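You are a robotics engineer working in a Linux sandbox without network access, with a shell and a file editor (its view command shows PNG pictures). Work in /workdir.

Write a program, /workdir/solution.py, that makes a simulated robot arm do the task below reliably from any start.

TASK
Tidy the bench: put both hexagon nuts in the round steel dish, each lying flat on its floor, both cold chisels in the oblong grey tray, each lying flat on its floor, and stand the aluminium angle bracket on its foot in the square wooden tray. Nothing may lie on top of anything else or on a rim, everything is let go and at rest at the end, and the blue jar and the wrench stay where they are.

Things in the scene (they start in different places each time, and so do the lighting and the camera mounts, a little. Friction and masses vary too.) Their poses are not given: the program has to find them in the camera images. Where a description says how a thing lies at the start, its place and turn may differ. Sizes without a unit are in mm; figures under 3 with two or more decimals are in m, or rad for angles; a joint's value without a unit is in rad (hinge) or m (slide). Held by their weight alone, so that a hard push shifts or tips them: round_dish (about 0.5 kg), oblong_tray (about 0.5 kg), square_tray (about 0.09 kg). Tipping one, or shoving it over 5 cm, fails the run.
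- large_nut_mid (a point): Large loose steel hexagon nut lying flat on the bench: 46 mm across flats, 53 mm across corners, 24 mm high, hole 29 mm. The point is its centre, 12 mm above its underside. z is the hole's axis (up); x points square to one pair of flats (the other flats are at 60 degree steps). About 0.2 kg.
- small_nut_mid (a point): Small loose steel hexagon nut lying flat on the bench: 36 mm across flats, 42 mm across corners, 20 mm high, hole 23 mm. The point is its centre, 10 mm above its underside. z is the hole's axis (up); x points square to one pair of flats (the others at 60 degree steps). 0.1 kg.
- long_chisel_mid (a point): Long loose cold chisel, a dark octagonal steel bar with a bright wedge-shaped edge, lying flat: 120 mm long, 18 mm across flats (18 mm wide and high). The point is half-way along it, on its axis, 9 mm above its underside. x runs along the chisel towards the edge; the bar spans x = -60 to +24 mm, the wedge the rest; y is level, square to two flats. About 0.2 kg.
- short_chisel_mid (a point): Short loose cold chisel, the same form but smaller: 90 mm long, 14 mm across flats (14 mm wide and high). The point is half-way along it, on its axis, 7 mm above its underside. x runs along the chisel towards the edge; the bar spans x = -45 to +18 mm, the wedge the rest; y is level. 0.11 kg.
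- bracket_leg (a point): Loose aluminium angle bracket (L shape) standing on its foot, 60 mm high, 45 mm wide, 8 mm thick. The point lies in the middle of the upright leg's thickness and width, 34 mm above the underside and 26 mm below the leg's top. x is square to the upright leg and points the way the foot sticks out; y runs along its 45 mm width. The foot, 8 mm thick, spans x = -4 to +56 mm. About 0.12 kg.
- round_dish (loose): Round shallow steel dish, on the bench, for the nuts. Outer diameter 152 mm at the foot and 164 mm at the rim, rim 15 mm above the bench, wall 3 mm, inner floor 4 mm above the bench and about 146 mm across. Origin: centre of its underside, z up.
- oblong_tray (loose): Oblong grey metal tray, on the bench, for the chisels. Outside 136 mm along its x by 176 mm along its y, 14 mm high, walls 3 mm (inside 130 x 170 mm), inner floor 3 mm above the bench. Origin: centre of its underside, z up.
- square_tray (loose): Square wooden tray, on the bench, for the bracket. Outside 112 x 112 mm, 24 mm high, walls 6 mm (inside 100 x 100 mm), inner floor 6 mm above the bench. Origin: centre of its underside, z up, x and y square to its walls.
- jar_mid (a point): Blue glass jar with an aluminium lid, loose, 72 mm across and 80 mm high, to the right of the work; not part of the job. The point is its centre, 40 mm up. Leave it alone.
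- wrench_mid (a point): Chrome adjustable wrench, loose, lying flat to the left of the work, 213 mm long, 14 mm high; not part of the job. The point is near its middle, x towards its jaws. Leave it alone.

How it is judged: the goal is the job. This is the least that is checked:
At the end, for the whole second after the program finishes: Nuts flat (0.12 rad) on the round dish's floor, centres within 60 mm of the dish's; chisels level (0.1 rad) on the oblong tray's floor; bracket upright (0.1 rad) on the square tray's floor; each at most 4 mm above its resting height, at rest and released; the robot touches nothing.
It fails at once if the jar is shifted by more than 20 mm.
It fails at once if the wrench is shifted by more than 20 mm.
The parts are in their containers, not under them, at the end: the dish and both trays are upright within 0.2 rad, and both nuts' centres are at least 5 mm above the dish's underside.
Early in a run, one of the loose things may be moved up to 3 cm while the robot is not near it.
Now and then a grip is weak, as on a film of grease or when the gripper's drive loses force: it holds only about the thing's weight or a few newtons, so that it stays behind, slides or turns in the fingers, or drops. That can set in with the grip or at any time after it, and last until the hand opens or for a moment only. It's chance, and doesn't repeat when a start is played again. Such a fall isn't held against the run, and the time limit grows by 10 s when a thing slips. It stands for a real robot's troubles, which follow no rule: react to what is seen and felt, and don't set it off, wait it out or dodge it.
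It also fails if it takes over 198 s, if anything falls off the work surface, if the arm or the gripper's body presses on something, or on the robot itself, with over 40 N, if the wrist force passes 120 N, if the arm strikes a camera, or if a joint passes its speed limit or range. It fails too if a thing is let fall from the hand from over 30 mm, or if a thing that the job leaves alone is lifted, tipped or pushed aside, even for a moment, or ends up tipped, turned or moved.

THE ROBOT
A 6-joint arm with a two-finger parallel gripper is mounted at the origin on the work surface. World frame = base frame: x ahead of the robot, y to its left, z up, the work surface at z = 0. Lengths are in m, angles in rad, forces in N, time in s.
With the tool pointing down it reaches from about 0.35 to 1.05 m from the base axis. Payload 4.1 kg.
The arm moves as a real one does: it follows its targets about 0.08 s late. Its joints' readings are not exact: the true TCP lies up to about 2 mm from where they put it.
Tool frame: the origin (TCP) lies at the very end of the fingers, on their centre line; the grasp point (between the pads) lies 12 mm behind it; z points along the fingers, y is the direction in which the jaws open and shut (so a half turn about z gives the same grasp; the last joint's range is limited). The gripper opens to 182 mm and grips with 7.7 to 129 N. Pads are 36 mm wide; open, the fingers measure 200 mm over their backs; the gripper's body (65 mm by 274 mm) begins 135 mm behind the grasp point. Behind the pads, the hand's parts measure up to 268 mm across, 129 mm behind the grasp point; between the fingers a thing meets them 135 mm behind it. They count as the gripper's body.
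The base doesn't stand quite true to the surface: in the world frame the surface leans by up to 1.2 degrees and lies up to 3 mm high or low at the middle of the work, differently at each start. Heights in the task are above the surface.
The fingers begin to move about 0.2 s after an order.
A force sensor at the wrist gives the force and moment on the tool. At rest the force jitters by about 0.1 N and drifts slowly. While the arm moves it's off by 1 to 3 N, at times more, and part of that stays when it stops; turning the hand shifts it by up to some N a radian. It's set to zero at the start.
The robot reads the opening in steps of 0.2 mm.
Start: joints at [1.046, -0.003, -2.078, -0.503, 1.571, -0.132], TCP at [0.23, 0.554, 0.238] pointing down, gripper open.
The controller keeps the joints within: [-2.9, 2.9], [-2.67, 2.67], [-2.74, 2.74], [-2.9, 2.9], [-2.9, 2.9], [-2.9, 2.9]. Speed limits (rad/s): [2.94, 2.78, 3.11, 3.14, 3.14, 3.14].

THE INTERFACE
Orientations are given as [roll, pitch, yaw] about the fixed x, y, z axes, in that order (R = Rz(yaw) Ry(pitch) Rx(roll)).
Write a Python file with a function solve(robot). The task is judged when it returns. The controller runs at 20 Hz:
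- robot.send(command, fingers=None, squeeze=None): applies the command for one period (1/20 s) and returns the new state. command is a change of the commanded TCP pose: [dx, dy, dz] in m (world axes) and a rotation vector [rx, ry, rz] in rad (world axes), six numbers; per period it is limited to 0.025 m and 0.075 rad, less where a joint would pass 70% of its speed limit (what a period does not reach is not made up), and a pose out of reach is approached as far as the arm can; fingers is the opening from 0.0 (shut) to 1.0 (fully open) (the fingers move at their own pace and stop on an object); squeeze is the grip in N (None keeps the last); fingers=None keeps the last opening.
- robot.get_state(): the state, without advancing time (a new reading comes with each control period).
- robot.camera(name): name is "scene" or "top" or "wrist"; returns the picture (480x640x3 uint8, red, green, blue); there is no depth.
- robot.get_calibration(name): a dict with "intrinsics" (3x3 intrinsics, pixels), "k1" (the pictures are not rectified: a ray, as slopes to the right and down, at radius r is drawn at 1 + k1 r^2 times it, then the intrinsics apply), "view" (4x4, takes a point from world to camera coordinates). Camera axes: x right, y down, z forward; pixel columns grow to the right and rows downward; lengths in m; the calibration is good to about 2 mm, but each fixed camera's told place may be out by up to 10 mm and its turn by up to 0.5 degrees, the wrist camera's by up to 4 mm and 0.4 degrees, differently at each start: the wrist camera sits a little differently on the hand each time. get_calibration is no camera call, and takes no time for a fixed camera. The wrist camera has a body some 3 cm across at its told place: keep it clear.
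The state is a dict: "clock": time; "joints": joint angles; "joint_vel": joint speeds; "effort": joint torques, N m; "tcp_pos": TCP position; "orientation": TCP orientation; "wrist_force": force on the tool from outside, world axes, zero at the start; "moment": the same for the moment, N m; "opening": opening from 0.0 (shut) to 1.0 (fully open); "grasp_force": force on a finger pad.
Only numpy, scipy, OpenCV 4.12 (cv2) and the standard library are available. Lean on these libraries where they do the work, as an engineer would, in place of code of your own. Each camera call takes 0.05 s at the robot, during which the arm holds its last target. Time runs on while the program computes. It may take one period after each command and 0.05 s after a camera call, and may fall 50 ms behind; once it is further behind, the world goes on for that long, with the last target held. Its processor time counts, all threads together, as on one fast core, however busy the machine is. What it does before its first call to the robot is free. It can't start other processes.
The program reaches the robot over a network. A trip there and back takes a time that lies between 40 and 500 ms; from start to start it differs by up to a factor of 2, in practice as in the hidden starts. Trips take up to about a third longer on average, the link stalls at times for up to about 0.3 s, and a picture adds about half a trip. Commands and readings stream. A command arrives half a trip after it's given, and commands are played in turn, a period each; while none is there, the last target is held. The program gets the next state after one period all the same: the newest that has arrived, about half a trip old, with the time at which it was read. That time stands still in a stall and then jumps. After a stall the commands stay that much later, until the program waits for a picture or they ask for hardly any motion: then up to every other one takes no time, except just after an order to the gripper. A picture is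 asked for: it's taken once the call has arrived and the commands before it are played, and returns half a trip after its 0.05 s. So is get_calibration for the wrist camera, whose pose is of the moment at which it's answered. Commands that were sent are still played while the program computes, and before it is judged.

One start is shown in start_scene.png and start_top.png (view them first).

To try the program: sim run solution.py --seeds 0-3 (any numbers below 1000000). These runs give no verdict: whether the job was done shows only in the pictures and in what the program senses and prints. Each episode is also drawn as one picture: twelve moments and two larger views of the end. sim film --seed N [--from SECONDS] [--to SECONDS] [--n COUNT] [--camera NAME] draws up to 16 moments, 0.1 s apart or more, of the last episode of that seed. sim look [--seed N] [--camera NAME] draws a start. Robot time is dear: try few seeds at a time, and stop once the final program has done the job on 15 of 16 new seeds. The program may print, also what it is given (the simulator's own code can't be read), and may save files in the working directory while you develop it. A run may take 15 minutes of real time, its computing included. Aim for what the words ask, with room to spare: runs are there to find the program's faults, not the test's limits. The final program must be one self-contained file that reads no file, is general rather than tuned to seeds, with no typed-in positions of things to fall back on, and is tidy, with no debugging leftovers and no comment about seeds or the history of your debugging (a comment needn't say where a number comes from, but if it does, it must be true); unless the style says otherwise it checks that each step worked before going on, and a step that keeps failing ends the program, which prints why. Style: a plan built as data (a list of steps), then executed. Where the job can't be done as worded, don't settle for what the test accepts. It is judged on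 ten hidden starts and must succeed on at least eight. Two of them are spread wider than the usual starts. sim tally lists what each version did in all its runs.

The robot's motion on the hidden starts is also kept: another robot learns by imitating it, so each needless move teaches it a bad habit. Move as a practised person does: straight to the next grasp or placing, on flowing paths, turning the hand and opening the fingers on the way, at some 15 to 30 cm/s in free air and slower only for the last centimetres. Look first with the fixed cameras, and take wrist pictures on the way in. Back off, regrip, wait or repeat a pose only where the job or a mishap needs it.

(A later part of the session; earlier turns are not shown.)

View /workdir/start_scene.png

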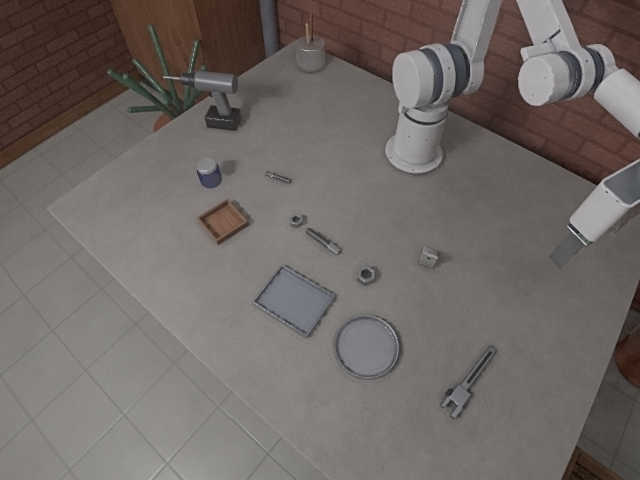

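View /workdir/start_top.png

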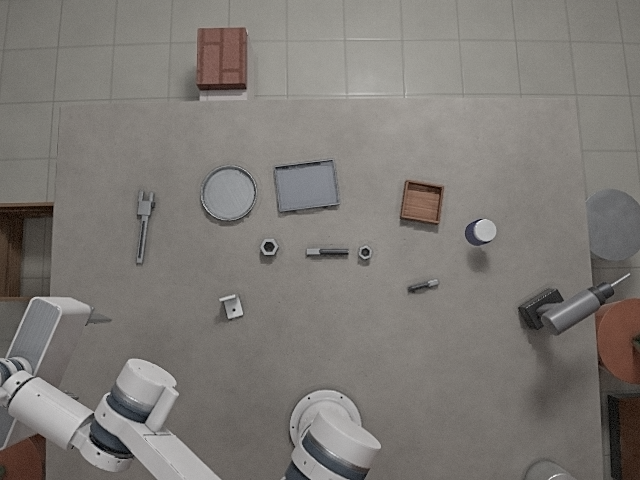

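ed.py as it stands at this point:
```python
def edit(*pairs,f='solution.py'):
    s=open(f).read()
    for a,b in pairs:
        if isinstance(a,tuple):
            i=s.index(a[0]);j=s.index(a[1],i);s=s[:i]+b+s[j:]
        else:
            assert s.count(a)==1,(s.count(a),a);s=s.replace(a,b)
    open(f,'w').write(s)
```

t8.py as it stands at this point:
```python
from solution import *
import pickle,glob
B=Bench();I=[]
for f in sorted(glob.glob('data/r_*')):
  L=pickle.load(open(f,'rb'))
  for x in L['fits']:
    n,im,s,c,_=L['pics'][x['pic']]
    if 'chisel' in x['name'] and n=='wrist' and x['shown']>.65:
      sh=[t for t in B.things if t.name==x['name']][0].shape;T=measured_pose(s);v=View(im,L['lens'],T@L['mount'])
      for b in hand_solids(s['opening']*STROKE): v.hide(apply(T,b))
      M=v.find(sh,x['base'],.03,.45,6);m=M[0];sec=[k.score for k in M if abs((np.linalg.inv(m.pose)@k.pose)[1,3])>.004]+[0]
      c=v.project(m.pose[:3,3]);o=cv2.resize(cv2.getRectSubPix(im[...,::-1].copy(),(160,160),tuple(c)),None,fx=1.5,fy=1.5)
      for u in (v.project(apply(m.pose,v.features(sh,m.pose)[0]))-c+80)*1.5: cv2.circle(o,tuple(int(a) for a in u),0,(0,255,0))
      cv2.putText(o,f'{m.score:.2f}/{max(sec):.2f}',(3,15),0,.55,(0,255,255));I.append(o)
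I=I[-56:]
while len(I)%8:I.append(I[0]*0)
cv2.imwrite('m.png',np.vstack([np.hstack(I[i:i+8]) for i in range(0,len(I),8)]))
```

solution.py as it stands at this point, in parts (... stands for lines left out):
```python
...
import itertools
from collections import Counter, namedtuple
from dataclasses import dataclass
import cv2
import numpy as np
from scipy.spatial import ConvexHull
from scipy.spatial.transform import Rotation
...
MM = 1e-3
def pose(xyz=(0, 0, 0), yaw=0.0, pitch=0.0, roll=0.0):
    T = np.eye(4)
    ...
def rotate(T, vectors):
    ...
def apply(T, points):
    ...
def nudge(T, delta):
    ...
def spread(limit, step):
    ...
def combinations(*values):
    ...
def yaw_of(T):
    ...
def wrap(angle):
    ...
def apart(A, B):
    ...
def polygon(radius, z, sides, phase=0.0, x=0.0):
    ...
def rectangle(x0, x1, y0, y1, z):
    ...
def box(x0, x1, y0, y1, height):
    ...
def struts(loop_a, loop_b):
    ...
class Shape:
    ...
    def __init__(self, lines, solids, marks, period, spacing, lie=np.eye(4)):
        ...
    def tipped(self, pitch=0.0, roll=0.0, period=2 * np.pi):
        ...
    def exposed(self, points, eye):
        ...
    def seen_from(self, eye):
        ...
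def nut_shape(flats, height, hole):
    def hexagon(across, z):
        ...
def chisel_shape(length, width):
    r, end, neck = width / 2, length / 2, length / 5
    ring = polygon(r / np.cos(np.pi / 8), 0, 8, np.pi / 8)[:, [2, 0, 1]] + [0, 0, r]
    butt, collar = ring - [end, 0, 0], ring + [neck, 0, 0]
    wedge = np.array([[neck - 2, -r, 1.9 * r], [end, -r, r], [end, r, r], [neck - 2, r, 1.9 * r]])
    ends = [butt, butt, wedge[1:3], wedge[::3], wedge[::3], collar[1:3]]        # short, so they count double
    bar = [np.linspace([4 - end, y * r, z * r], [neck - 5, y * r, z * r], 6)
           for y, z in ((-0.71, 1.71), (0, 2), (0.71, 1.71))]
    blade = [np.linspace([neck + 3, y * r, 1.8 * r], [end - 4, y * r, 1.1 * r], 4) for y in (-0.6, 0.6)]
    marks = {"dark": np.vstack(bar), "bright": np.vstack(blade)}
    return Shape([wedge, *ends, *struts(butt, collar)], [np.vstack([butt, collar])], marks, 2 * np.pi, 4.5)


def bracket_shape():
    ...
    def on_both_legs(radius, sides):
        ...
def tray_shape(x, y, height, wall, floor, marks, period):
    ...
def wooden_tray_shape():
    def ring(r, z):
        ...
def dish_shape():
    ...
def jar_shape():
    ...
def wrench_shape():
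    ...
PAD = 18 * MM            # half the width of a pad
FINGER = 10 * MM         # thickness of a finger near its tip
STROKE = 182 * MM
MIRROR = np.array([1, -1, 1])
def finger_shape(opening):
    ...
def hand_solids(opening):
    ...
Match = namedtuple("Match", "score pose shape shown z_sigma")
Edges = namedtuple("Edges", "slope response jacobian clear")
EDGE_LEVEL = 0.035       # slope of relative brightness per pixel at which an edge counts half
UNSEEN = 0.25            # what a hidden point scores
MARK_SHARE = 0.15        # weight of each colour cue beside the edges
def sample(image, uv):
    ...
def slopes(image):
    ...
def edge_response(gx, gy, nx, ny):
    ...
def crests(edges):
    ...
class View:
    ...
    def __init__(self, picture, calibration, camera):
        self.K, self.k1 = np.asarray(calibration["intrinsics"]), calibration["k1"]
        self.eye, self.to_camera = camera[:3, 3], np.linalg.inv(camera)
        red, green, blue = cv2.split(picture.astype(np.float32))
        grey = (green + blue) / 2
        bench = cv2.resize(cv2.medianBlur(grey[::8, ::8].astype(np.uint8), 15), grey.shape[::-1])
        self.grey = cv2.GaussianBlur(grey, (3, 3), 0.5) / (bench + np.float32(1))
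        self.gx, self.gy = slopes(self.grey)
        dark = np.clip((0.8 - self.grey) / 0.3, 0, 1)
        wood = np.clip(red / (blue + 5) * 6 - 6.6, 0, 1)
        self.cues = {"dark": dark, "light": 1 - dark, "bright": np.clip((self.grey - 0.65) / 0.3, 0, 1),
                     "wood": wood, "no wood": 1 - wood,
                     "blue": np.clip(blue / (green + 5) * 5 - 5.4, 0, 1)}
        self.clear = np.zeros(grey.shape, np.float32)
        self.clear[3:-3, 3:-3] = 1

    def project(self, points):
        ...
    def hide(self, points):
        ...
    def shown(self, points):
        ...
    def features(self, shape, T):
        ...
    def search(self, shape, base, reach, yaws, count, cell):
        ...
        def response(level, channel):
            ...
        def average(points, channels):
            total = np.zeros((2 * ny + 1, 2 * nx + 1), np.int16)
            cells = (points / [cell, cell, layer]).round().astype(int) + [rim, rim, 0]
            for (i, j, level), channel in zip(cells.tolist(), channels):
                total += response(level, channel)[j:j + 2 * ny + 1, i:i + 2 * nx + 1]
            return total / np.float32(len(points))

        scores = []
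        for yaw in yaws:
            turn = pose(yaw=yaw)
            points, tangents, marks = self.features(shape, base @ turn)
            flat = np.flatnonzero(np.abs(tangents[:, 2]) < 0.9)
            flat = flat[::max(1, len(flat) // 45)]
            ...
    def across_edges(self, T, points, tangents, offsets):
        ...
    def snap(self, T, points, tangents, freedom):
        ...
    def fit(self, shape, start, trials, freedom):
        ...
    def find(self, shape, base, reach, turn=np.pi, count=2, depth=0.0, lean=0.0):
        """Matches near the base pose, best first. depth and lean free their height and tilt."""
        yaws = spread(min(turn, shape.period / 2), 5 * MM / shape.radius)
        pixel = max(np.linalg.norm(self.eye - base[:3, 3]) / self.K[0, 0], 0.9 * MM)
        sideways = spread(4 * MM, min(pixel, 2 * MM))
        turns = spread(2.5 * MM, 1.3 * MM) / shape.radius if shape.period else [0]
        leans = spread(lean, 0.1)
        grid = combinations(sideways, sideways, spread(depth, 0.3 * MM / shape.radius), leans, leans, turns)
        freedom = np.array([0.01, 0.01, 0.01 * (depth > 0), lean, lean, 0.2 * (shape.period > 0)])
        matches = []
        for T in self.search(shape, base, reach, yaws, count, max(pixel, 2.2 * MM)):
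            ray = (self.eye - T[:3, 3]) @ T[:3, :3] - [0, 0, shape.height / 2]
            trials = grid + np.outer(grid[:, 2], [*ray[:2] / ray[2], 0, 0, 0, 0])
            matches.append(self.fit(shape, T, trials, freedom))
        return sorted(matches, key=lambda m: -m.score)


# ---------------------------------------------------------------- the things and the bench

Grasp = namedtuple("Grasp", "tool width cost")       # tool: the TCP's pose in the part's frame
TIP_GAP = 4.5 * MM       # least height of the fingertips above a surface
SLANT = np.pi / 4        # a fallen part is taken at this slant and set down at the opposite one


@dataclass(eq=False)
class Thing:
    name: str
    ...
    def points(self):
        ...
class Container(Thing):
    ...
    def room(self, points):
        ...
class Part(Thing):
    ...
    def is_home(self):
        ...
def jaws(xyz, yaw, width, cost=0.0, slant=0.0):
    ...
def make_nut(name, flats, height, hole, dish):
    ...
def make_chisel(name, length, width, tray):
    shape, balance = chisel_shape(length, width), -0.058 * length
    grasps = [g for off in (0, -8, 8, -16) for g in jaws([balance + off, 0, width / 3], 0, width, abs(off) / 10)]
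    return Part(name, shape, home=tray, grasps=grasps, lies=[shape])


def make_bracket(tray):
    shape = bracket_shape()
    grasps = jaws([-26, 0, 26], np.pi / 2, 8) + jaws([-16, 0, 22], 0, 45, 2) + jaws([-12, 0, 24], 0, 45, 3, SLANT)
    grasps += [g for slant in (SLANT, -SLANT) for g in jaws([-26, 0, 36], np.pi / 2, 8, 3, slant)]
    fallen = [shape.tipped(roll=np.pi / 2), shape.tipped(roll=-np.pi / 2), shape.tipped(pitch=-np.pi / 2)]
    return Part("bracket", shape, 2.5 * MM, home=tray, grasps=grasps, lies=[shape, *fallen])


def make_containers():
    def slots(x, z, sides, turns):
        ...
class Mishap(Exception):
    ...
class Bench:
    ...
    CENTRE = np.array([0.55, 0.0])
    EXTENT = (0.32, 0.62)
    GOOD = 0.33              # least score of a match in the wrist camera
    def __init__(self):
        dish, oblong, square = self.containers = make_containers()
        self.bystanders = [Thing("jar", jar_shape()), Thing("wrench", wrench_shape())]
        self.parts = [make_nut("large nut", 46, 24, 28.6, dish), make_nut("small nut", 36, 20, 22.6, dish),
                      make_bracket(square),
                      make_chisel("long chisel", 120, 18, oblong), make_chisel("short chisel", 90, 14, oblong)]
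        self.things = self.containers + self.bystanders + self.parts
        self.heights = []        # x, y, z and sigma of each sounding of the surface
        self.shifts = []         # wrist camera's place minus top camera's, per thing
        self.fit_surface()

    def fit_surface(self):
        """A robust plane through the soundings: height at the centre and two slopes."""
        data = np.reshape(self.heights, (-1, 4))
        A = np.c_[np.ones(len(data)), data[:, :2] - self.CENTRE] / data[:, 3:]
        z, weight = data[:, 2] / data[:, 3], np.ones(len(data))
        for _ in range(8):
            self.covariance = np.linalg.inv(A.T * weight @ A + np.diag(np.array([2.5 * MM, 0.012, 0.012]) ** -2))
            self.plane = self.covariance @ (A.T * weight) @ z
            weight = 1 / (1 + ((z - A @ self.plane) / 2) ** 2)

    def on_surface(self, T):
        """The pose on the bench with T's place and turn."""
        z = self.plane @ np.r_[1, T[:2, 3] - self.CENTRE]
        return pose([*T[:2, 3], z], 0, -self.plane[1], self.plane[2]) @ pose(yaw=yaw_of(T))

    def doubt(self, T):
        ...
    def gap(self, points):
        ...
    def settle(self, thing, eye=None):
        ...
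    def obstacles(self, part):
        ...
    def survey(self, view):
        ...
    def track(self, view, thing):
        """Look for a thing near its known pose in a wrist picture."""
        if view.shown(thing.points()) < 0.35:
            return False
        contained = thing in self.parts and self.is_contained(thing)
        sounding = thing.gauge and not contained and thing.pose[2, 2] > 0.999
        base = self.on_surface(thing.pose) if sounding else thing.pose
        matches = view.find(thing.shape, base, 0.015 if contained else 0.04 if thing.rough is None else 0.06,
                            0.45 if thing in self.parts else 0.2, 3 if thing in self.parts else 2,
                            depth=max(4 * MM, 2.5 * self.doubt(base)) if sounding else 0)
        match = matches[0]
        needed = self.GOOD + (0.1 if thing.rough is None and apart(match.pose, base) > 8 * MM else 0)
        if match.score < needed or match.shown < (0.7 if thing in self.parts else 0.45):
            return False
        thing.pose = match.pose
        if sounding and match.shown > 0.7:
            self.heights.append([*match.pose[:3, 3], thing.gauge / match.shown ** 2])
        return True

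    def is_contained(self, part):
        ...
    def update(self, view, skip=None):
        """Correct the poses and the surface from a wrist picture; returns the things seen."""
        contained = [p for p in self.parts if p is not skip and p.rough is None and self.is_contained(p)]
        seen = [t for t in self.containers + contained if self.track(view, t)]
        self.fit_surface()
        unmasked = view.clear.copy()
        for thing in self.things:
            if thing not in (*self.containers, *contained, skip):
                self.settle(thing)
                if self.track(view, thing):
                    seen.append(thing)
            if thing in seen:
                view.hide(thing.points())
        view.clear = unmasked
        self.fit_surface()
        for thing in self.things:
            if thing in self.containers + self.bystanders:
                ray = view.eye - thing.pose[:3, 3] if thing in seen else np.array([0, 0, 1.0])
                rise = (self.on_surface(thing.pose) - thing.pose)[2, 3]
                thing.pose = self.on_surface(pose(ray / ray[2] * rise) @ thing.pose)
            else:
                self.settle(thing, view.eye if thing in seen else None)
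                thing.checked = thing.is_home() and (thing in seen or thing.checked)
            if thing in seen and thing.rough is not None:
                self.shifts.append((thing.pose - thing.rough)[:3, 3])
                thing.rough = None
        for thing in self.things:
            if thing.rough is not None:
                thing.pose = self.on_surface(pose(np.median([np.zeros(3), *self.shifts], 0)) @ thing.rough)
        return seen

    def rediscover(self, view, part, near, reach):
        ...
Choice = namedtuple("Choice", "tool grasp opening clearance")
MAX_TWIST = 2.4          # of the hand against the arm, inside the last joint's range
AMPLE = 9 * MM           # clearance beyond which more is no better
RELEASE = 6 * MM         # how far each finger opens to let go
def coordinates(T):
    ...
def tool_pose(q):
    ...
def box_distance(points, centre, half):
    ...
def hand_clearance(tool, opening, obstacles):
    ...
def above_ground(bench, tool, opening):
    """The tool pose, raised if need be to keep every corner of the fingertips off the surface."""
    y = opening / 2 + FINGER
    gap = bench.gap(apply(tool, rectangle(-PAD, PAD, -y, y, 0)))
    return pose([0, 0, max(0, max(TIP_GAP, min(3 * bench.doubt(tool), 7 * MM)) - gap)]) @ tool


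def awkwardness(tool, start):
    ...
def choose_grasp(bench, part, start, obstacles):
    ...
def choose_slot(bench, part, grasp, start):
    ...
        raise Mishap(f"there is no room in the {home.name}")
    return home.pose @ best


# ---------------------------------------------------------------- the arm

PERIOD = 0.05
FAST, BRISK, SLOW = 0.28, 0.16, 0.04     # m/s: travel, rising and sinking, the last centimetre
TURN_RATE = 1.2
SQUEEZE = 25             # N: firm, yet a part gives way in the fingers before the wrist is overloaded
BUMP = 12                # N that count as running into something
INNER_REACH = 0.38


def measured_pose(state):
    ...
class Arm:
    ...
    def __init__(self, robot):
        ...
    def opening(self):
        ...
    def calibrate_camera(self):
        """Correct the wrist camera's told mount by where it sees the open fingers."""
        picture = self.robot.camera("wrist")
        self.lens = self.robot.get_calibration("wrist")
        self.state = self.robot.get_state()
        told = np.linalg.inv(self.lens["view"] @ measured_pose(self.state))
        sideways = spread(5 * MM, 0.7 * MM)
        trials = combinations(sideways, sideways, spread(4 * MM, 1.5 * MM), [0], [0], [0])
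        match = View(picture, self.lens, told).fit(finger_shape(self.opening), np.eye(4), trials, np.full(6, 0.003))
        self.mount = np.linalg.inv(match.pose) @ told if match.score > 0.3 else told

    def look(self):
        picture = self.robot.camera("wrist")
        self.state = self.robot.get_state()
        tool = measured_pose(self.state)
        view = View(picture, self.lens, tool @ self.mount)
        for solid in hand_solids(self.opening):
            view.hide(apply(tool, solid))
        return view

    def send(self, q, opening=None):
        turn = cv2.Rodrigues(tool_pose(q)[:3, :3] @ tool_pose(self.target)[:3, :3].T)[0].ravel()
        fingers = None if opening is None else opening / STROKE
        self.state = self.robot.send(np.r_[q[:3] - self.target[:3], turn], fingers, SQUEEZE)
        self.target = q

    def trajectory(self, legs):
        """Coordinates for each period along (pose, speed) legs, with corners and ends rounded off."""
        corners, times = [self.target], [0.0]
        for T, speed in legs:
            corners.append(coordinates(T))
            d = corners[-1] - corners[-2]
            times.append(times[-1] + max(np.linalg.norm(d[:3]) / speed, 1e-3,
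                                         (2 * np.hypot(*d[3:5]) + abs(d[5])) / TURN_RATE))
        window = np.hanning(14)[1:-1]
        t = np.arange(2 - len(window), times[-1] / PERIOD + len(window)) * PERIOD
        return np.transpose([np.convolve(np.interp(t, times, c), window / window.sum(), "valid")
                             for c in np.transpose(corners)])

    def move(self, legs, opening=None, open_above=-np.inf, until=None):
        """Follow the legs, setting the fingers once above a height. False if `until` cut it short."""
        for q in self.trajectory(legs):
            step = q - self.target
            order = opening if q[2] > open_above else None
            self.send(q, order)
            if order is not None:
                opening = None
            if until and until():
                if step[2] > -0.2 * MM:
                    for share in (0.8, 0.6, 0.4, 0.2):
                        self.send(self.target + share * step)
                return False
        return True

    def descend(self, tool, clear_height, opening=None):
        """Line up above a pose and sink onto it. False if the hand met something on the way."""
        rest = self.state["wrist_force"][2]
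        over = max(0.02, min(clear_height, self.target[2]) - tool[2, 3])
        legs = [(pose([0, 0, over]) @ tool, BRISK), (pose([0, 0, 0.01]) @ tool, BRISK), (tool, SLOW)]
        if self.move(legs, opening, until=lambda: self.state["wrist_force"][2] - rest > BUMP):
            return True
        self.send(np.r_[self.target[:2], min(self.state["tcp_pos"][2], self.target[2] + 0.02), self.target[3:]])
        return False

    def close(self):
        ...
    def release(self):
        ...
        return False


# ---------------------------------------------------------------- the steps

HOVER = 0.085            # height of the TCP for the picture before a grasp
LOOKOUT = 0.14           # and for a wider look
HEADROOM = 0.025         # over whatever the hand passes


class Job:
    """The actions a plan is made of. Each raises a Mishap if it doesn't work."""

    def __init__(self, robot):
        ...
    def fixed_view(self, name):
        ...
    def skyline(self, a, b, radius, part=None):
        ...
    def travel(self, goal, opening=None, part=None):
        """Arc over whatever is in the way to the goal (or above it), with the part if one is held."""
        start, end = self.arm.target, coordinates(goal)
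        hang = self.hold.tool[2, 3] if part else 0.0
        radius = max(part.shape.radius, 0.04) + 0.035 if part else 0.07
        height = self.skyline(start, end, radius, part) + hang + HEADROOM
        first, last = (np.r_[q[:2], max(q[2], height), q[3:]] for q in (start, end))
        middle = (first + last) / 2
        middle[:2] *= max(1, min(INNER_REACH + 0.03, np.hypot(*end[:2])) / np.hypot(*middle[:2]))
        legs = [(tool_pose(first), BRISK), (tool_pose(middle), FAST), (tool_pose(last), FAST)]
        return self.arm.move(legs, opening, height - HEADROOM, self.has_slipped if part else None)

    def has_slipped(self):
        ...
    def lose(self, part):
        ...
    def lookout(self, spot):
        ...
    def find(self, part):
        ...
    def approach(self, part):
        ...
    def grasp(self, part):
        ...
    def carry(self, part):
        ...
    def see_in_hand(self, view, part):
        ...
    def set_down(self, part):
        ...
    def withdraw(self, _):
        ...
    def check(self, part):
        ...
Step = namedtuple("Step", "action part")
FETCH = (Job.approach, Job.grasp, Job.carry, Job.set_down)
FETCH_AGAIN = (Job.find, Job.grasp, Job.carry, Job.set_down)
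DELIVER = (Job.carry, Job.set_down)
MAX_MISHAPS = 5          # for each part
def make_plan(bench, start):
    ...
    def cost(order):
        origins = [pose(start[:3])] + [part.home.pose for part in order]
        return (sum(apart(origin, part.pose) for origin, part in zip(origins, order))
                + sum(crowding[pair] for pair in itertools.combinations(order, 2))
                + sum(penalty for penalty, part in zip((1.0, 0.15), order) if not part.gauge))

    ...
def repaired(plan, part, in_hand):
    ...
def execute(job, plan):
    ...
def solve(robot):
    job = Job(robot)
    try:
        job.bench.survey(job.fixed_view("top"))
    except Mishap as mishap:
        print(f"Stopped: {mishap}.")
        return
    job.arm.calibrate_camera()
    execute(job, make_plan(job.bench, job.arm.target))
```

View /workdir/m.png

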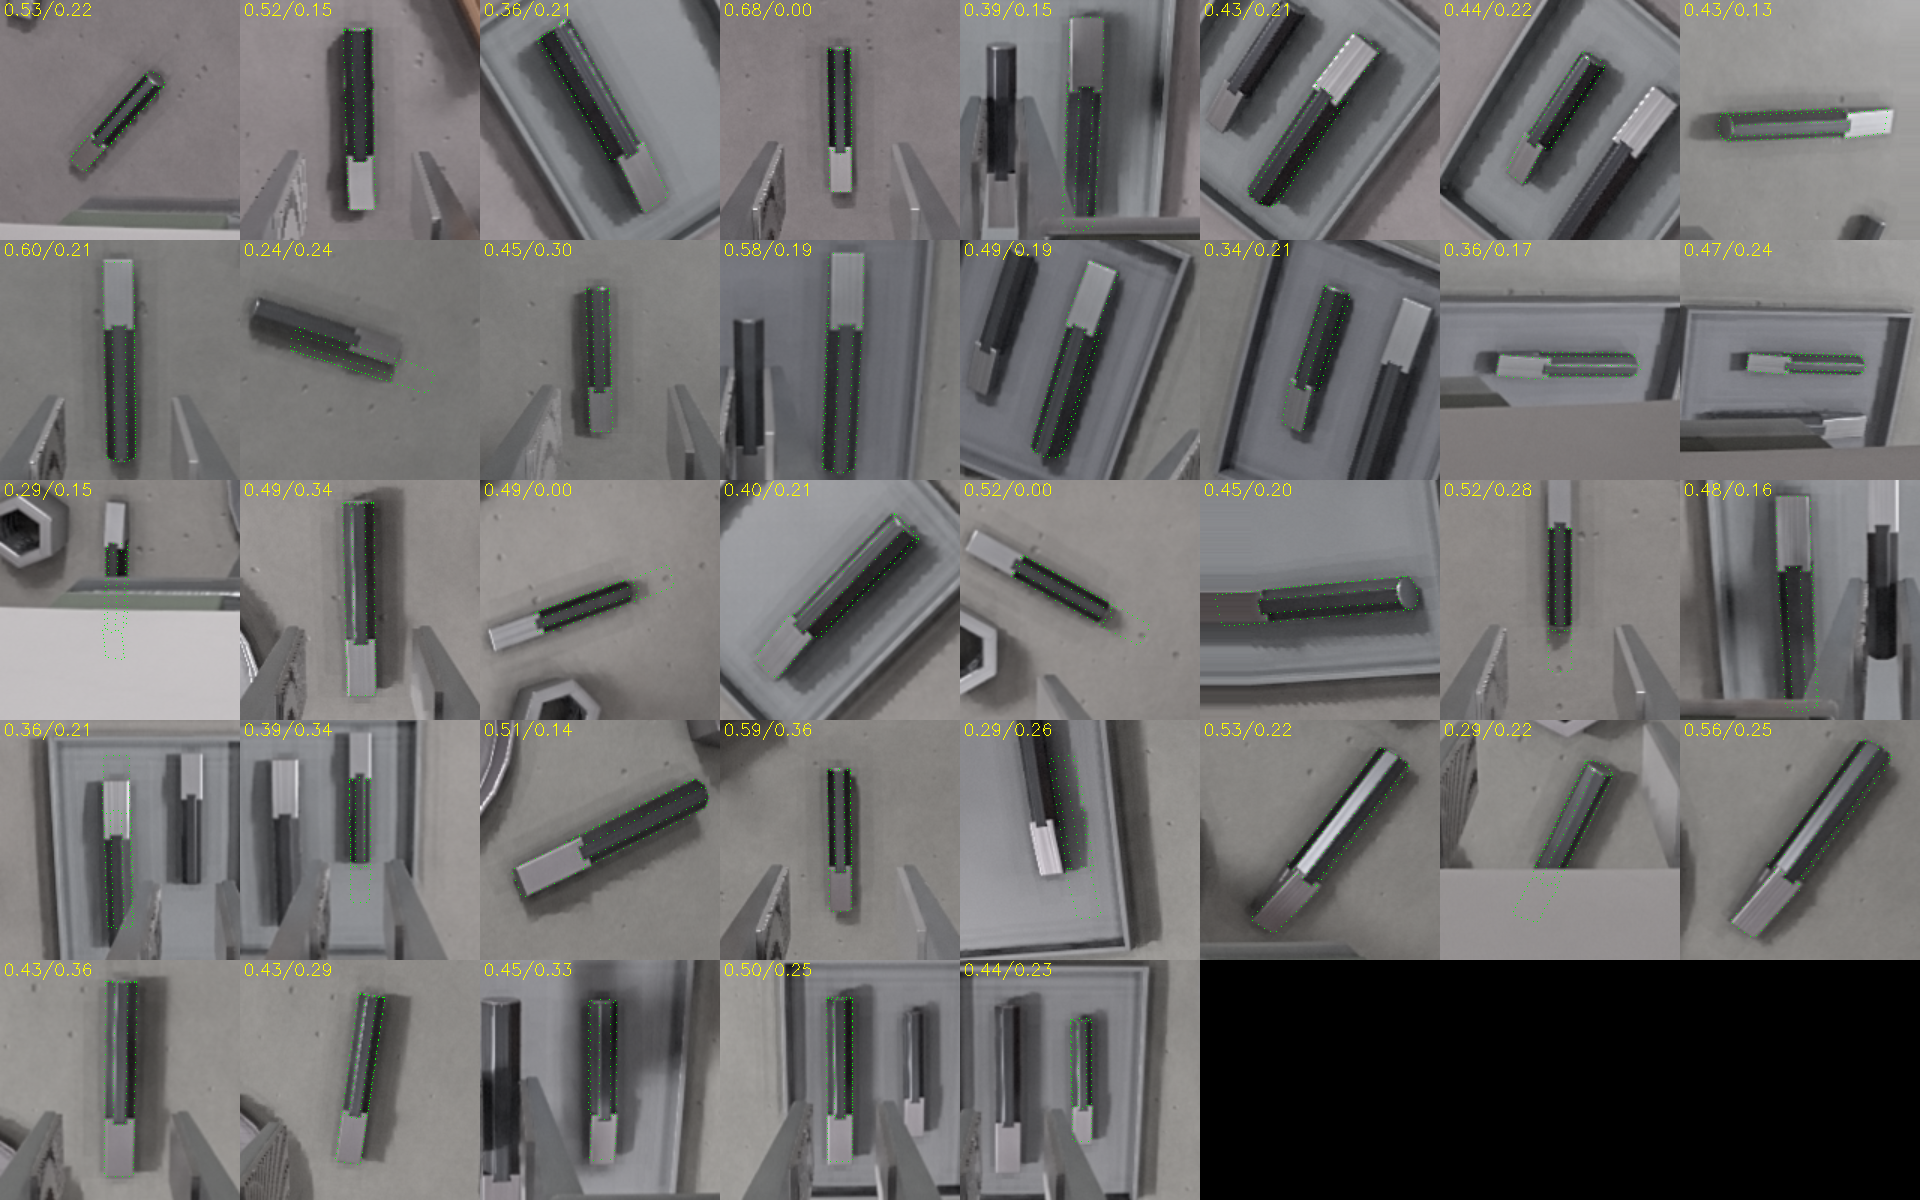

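```bash
cd /workdir; python3 - <<'E'
from ed import edit
edit(("    ends = [butt, butt, wedge[1:3], wedge[::3], wedge[::3], collar[1:3]]        # short, so they count double\n","    telling = [butt, wedge, wedge[::3]]          # short edges that tell end from end: they count treble\n"),
("Shape([wedge, *ends, *struts(butt, collar)],","Shape([*telling * 3, *struts(butt, collar)],"),
("flat[::max(1, len(flat) // 45)]","flat[::max(1, len(flat) // 55)]"),
("sideways = spread(4 * MM, min(pixel, 2 * MM))","sideways = spread((4 if depth or lean else 8) * MM, min(pixel, 2 * MM))"),
("0.45 if thing in self.parts else 0.2, 3 if thing in self.parts else 2,","np.pi if loose else 0.2, 4 if loose else 2,"),
("        sounding = thing.gauge","        loose = thing in self.parts and not contained\n        sounding = thing.gauge"),
('''

# ---------------------------------------------------------------- the things and the bench''','''

def parallax(a, b, base):
    """The bench's plane, from how its speckle shifts between two views that both show it.

    base is a guess of the plane. Returns its height under base and its two slopes, and
    their covariance; None if too little speckle is matched.
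    """
    cell = 1.3 * MM
    x, y = np.meshgrid(*[np.arange(-168, 168, 4) * cell] * 2)
    ground = apply(base, np.dstack([x, y, 0 * x]))
    flats, shared = [], np.ones((336, 336), np.uint8)
    for view in (a, b):
        uv = cv2.resize(view.project(ground).astype(np.float32), shared.shape)
        grey = sample(view.grey, uv) + 0.01
        shared &= sample(view.bare, uv) > 0.99
        detail = cv2.GaussianBlur(grey, (5, 5), 1) / cv2.blur(grey, (13, 13)) - 1
        flats.append(np.clip(128 + 1000 * detail, 0, 255).astype(np.uint8))
    shared = cv2.erode(shared, np.ones((19, 19), np.uint8), borderValue=0)
    p = cv2.goodFeaturesToTrack(flats[0], 120, 0.01, 10, mask=shared)
    if p is None:
        return None
    p, q = p[:, 0], cv2.calcOpticalFlowPyrLK(*flats, p, None, winSize=(19, 19), maxLevel=2)[0][:, 0]
    patch = combinations(*[np.arange(-7, 8)] * 2)
    u, v = (sample(flat, at[:, None] + patch) - 128.0 for flat, at in zip(flats, (p, q)))
    alike = (u * v).sum(1) > 0.6 * np.linalg.norm(u, axis=1) * np.linalg.norm(v, axis=1)
    if alike.sum() < 20:
        return None
    points = apply(base, np.c_[(p[alike] - 169.5) * cell, np.zeros(alike.sum())])

    def slide(view, motion):
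        """How far the points seem to move along the plane when they move in space."""
        ray = points - view.eye
        return motion[..., :2] - ray[:, :2] / ray[:, 2:] * motion[..., 2:]

    per_height = slide(b, np.eye(3)[2]) - slide(a, np.eye(3)[2])
    columns = [per_height, *(per_height * d[:, None] for d in (points - base[:3, 3]).T[:2])]
    for view in (a, b):      # each camera's pose is a little out, too
        columns += [slide(view, e) for e in np.eye(3)] + [slide(view, np.cross(e, points - view.eye)) for e in np.eye(3)]
    J, shift = np.stack(columns, -1), (q - p)[alike] * cell + per_height * points[:, 2:]
    prior = np.diag(np.r_[0.05, 0.1, 0.1, np.tile([1.0 * MM] * 3 + [0.003] * 3, 2)] ** -2)
    weight = np.ones(len(points))
    for scale in np.array([4, 2, 1, 0.6, 0.6, 0.6]) * MM:
        weighted = (J * weight[:, None, None]).reshape(-1, 15).T / (0.5 * MM) ** 2
        covariance = np.linalg.inv(weighted @ J.reshape(-1, 15) + prior)
        solution = covariance @ weighted @ shift.ravel()
        weight = 1 / (1 + (np.linalg.norm(shift - J @ solution, axis=1) / scale) ** 2) ** 2
    return (solution[:3], covariance[:3, :3]) if weight.mean() > 0.4 else None


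# ---------------------------------------------------------------- the things and the bench'''),
("        self.clear[3:-3, 3:-3] = 1\n","        self.clear[3:-3, 3:-3] = 1\n        self.bare = None         # where it shows only the bench, once that is known\n"),
("        self.heights = []        # x, y, z and sigma of each sounding of the surface\n","        self.soundings = []      # linear equations for the plane, each scaled to unit noise\n        self.views = []          # the wrist pictures so far\n"),
(("        data = np.reshape(self.heights","        for _ in range(8)"),'''        data = np.reshape(self.soundings, (-1, 4))
        A, z, weight = data[:, :3], data[:, 3], np.ones(len(data))
'''),
("            self.heights.append([*match.pose[:3, 3], thing.gauge / match.shown ** 2])","""            x, y, z = match.pose[:3, 3]
            sigma = np.hypot(thing.gauge / match.shown, 0.008 * np.hypot(x - view.eye[0], y - view.eye[1]))
            self.soundings.append(np.r_[1, [x, y] - self.CENTRE, z] / sigma)"""),
("match.shown > 0.7:","match.shown > 0.65:"),
('''    def on_surface''','''    def sound(self, view):
        """Add what the parallax against the two handiest earlier pictures tells of the surface."""
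        unmasked = view.clear.copy()
        for thing in self.things:
            if view.shown(thing.points()) > 0:
                view.hide(thing.points())
        view.bare, view.clear = view.clear, unmasked
        for other in sorted(self.views, key=lambda v: abs(np.linalg.norm(v.eye - view.eye) - 0.22))[:2]:
            base = self.on_surface(pose(sum(v.eye + 0.3 * v.to_camera[2, :3] - 0.06 * v.to_camera[1, :3]
                                            for v in (view, other)) / 2))
            if result := parallax(other, view, base):
                local = np.eye(3)
                local[0, 1:] = base[:2, 3] - self.CENTRE
                self.soundings += list(np.linalg.solve(np.linalg.cholesky(result[1]), np.c_[local, result[0]]))
        self.views.append(view)
        self.fit_surface()

    def on_surface'''),
("        contained = [p for p in self.parts if p is not skip","        self.sound(view)\n        contained = [p for p in self.parts if p is not skip"),
('Part("bracket", shape, 2.5 * MM, home','Part("bracket", shape, home'),
("zip((1.0, 0.15), order) if not part.gauge)","zip((1.0, 0.3), order) if part.shape.height < 19 * MM)"),
('''else told

    def look(self):
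        picture = self.robot.camera("wrist")
        self.state''','''else told
        return self.view(picture)

    def look(self):
        return self.view(self.robot.camera("wrist"))

    def view(self, picture):
        """The wrist picture just taken, with the hand masked out."""
        self.state'''),
("open fingers.\"","open fingers; returns the view.\""),
("    job.arm.calibrate_camera()","    job.bench.sound(job.arm.calibrate_camera())"),
("def trajectory(self, legs):","def trajectory(self, legs, rounding):"),
("with corners and ends rounded off.","with corners and ends rounded over a time."),
("np.hanning(14)[1:-1]","np.hanning(round(rounding / PERIOD) + 2)[1:-1]"),
("until=None):","until=None, rounding=1.0):"),("self.trajectory(legs):","self.trajectory(legs, rounding):"),
("- rest > BUMP):","- rest > BUMP, rounding=0.6):"),
("HEADROOM = 0.025 ","HEADROOM = 0.03  "),
("(tool_pose(first), BRISK)","(tool_pose(first), LIFT)"),
("FAST, BRISK, SLOW = 0.28, 0.16, 0.04     # m/s: travel, rising and sinking, the last centimetre","FAST, BRISK, LIFT, SLOW = 0.28, 0.17, 0.14, 0.04     # m/s: travel, sinking, rising, the last centimetre"),
("TIP_GAP = 4.5 * MM  ","TIP_GAP = 4 * MM    "),
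("max(0, max(TIP_GAP, min(3 * bench.doubt(tool), 7 * MM)) - gap)","max(0, np.clip(2.5 * bench.doubt(tool), TIP_GAP, 7 * MM) - gap)"),
("0, width / 3], 0, width","0, 0.3 * width], 0, width"),
)
edit(("_init=Job","""_up=Bench.update
def up(self,view,skip=None):
    LOG['pics'][-1][4]=dict(clear=np.packbits(view.clear>0),skip=skip and skip.name,poses={t.name:t.pose for t in self.things})
    return _up(self,view,skip)
Bench.update=up
_init=Job"""),f='hook.py')
E
sed -i "s/x\['base'\],.03,.45,6/x['base'],.04,np.pi,4/" t8.py
cat > t9.py <<'E'
from solution import *
import pickle,glob,sys,time,os
B=Bench();I=[]
F=sorted(glob.glob('data/r_*')+glob.glob('data/p3*'),key=os.path.getmtime)[-18:]
for f in F:
  L=pickle.load(open(f,'rb'));im,c=(L['pics'][0][1],L['pics'][0][3]) if 'r_' in f else L[0][0][1:3]
  t=time.process_time();v=View(im,c,np.linalg.inv(c['view']));B.survey(v);t=time.process_time()-t;o=cv2.resize(im[...,::-1],None,fx=1.6,fy=1.6)
  for th in B.things:
    for u in (v.project(apply(th.pose,v.features(th.shape,th.pose)[0]))+.5)*1.6: cv2.circle(o,tuple(int(a) for a in u),0,(0,255,0))
    if 'chis' in th.name: cv2.circle(o,tuple((v.project(apply(th.pose,np.array([[th.shape.radius+.008,0,0]])))[0]*1.6).astype(int).tolist()),3,(0,0,255),-1)
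  I.append(o[210:520,200:840])
print(t);cv2.imwrite('m2.png',np.vstack([np.hstack(I[i:i+3]) for i in range(0,len(I)//3*3,3)]))
E
export OMP_NUM_THREADS=1; python3 t8.py; python3 t9.py
```

View /workdir/m.png

View /workdir/m2.png

```text
1.0649489500000016
```

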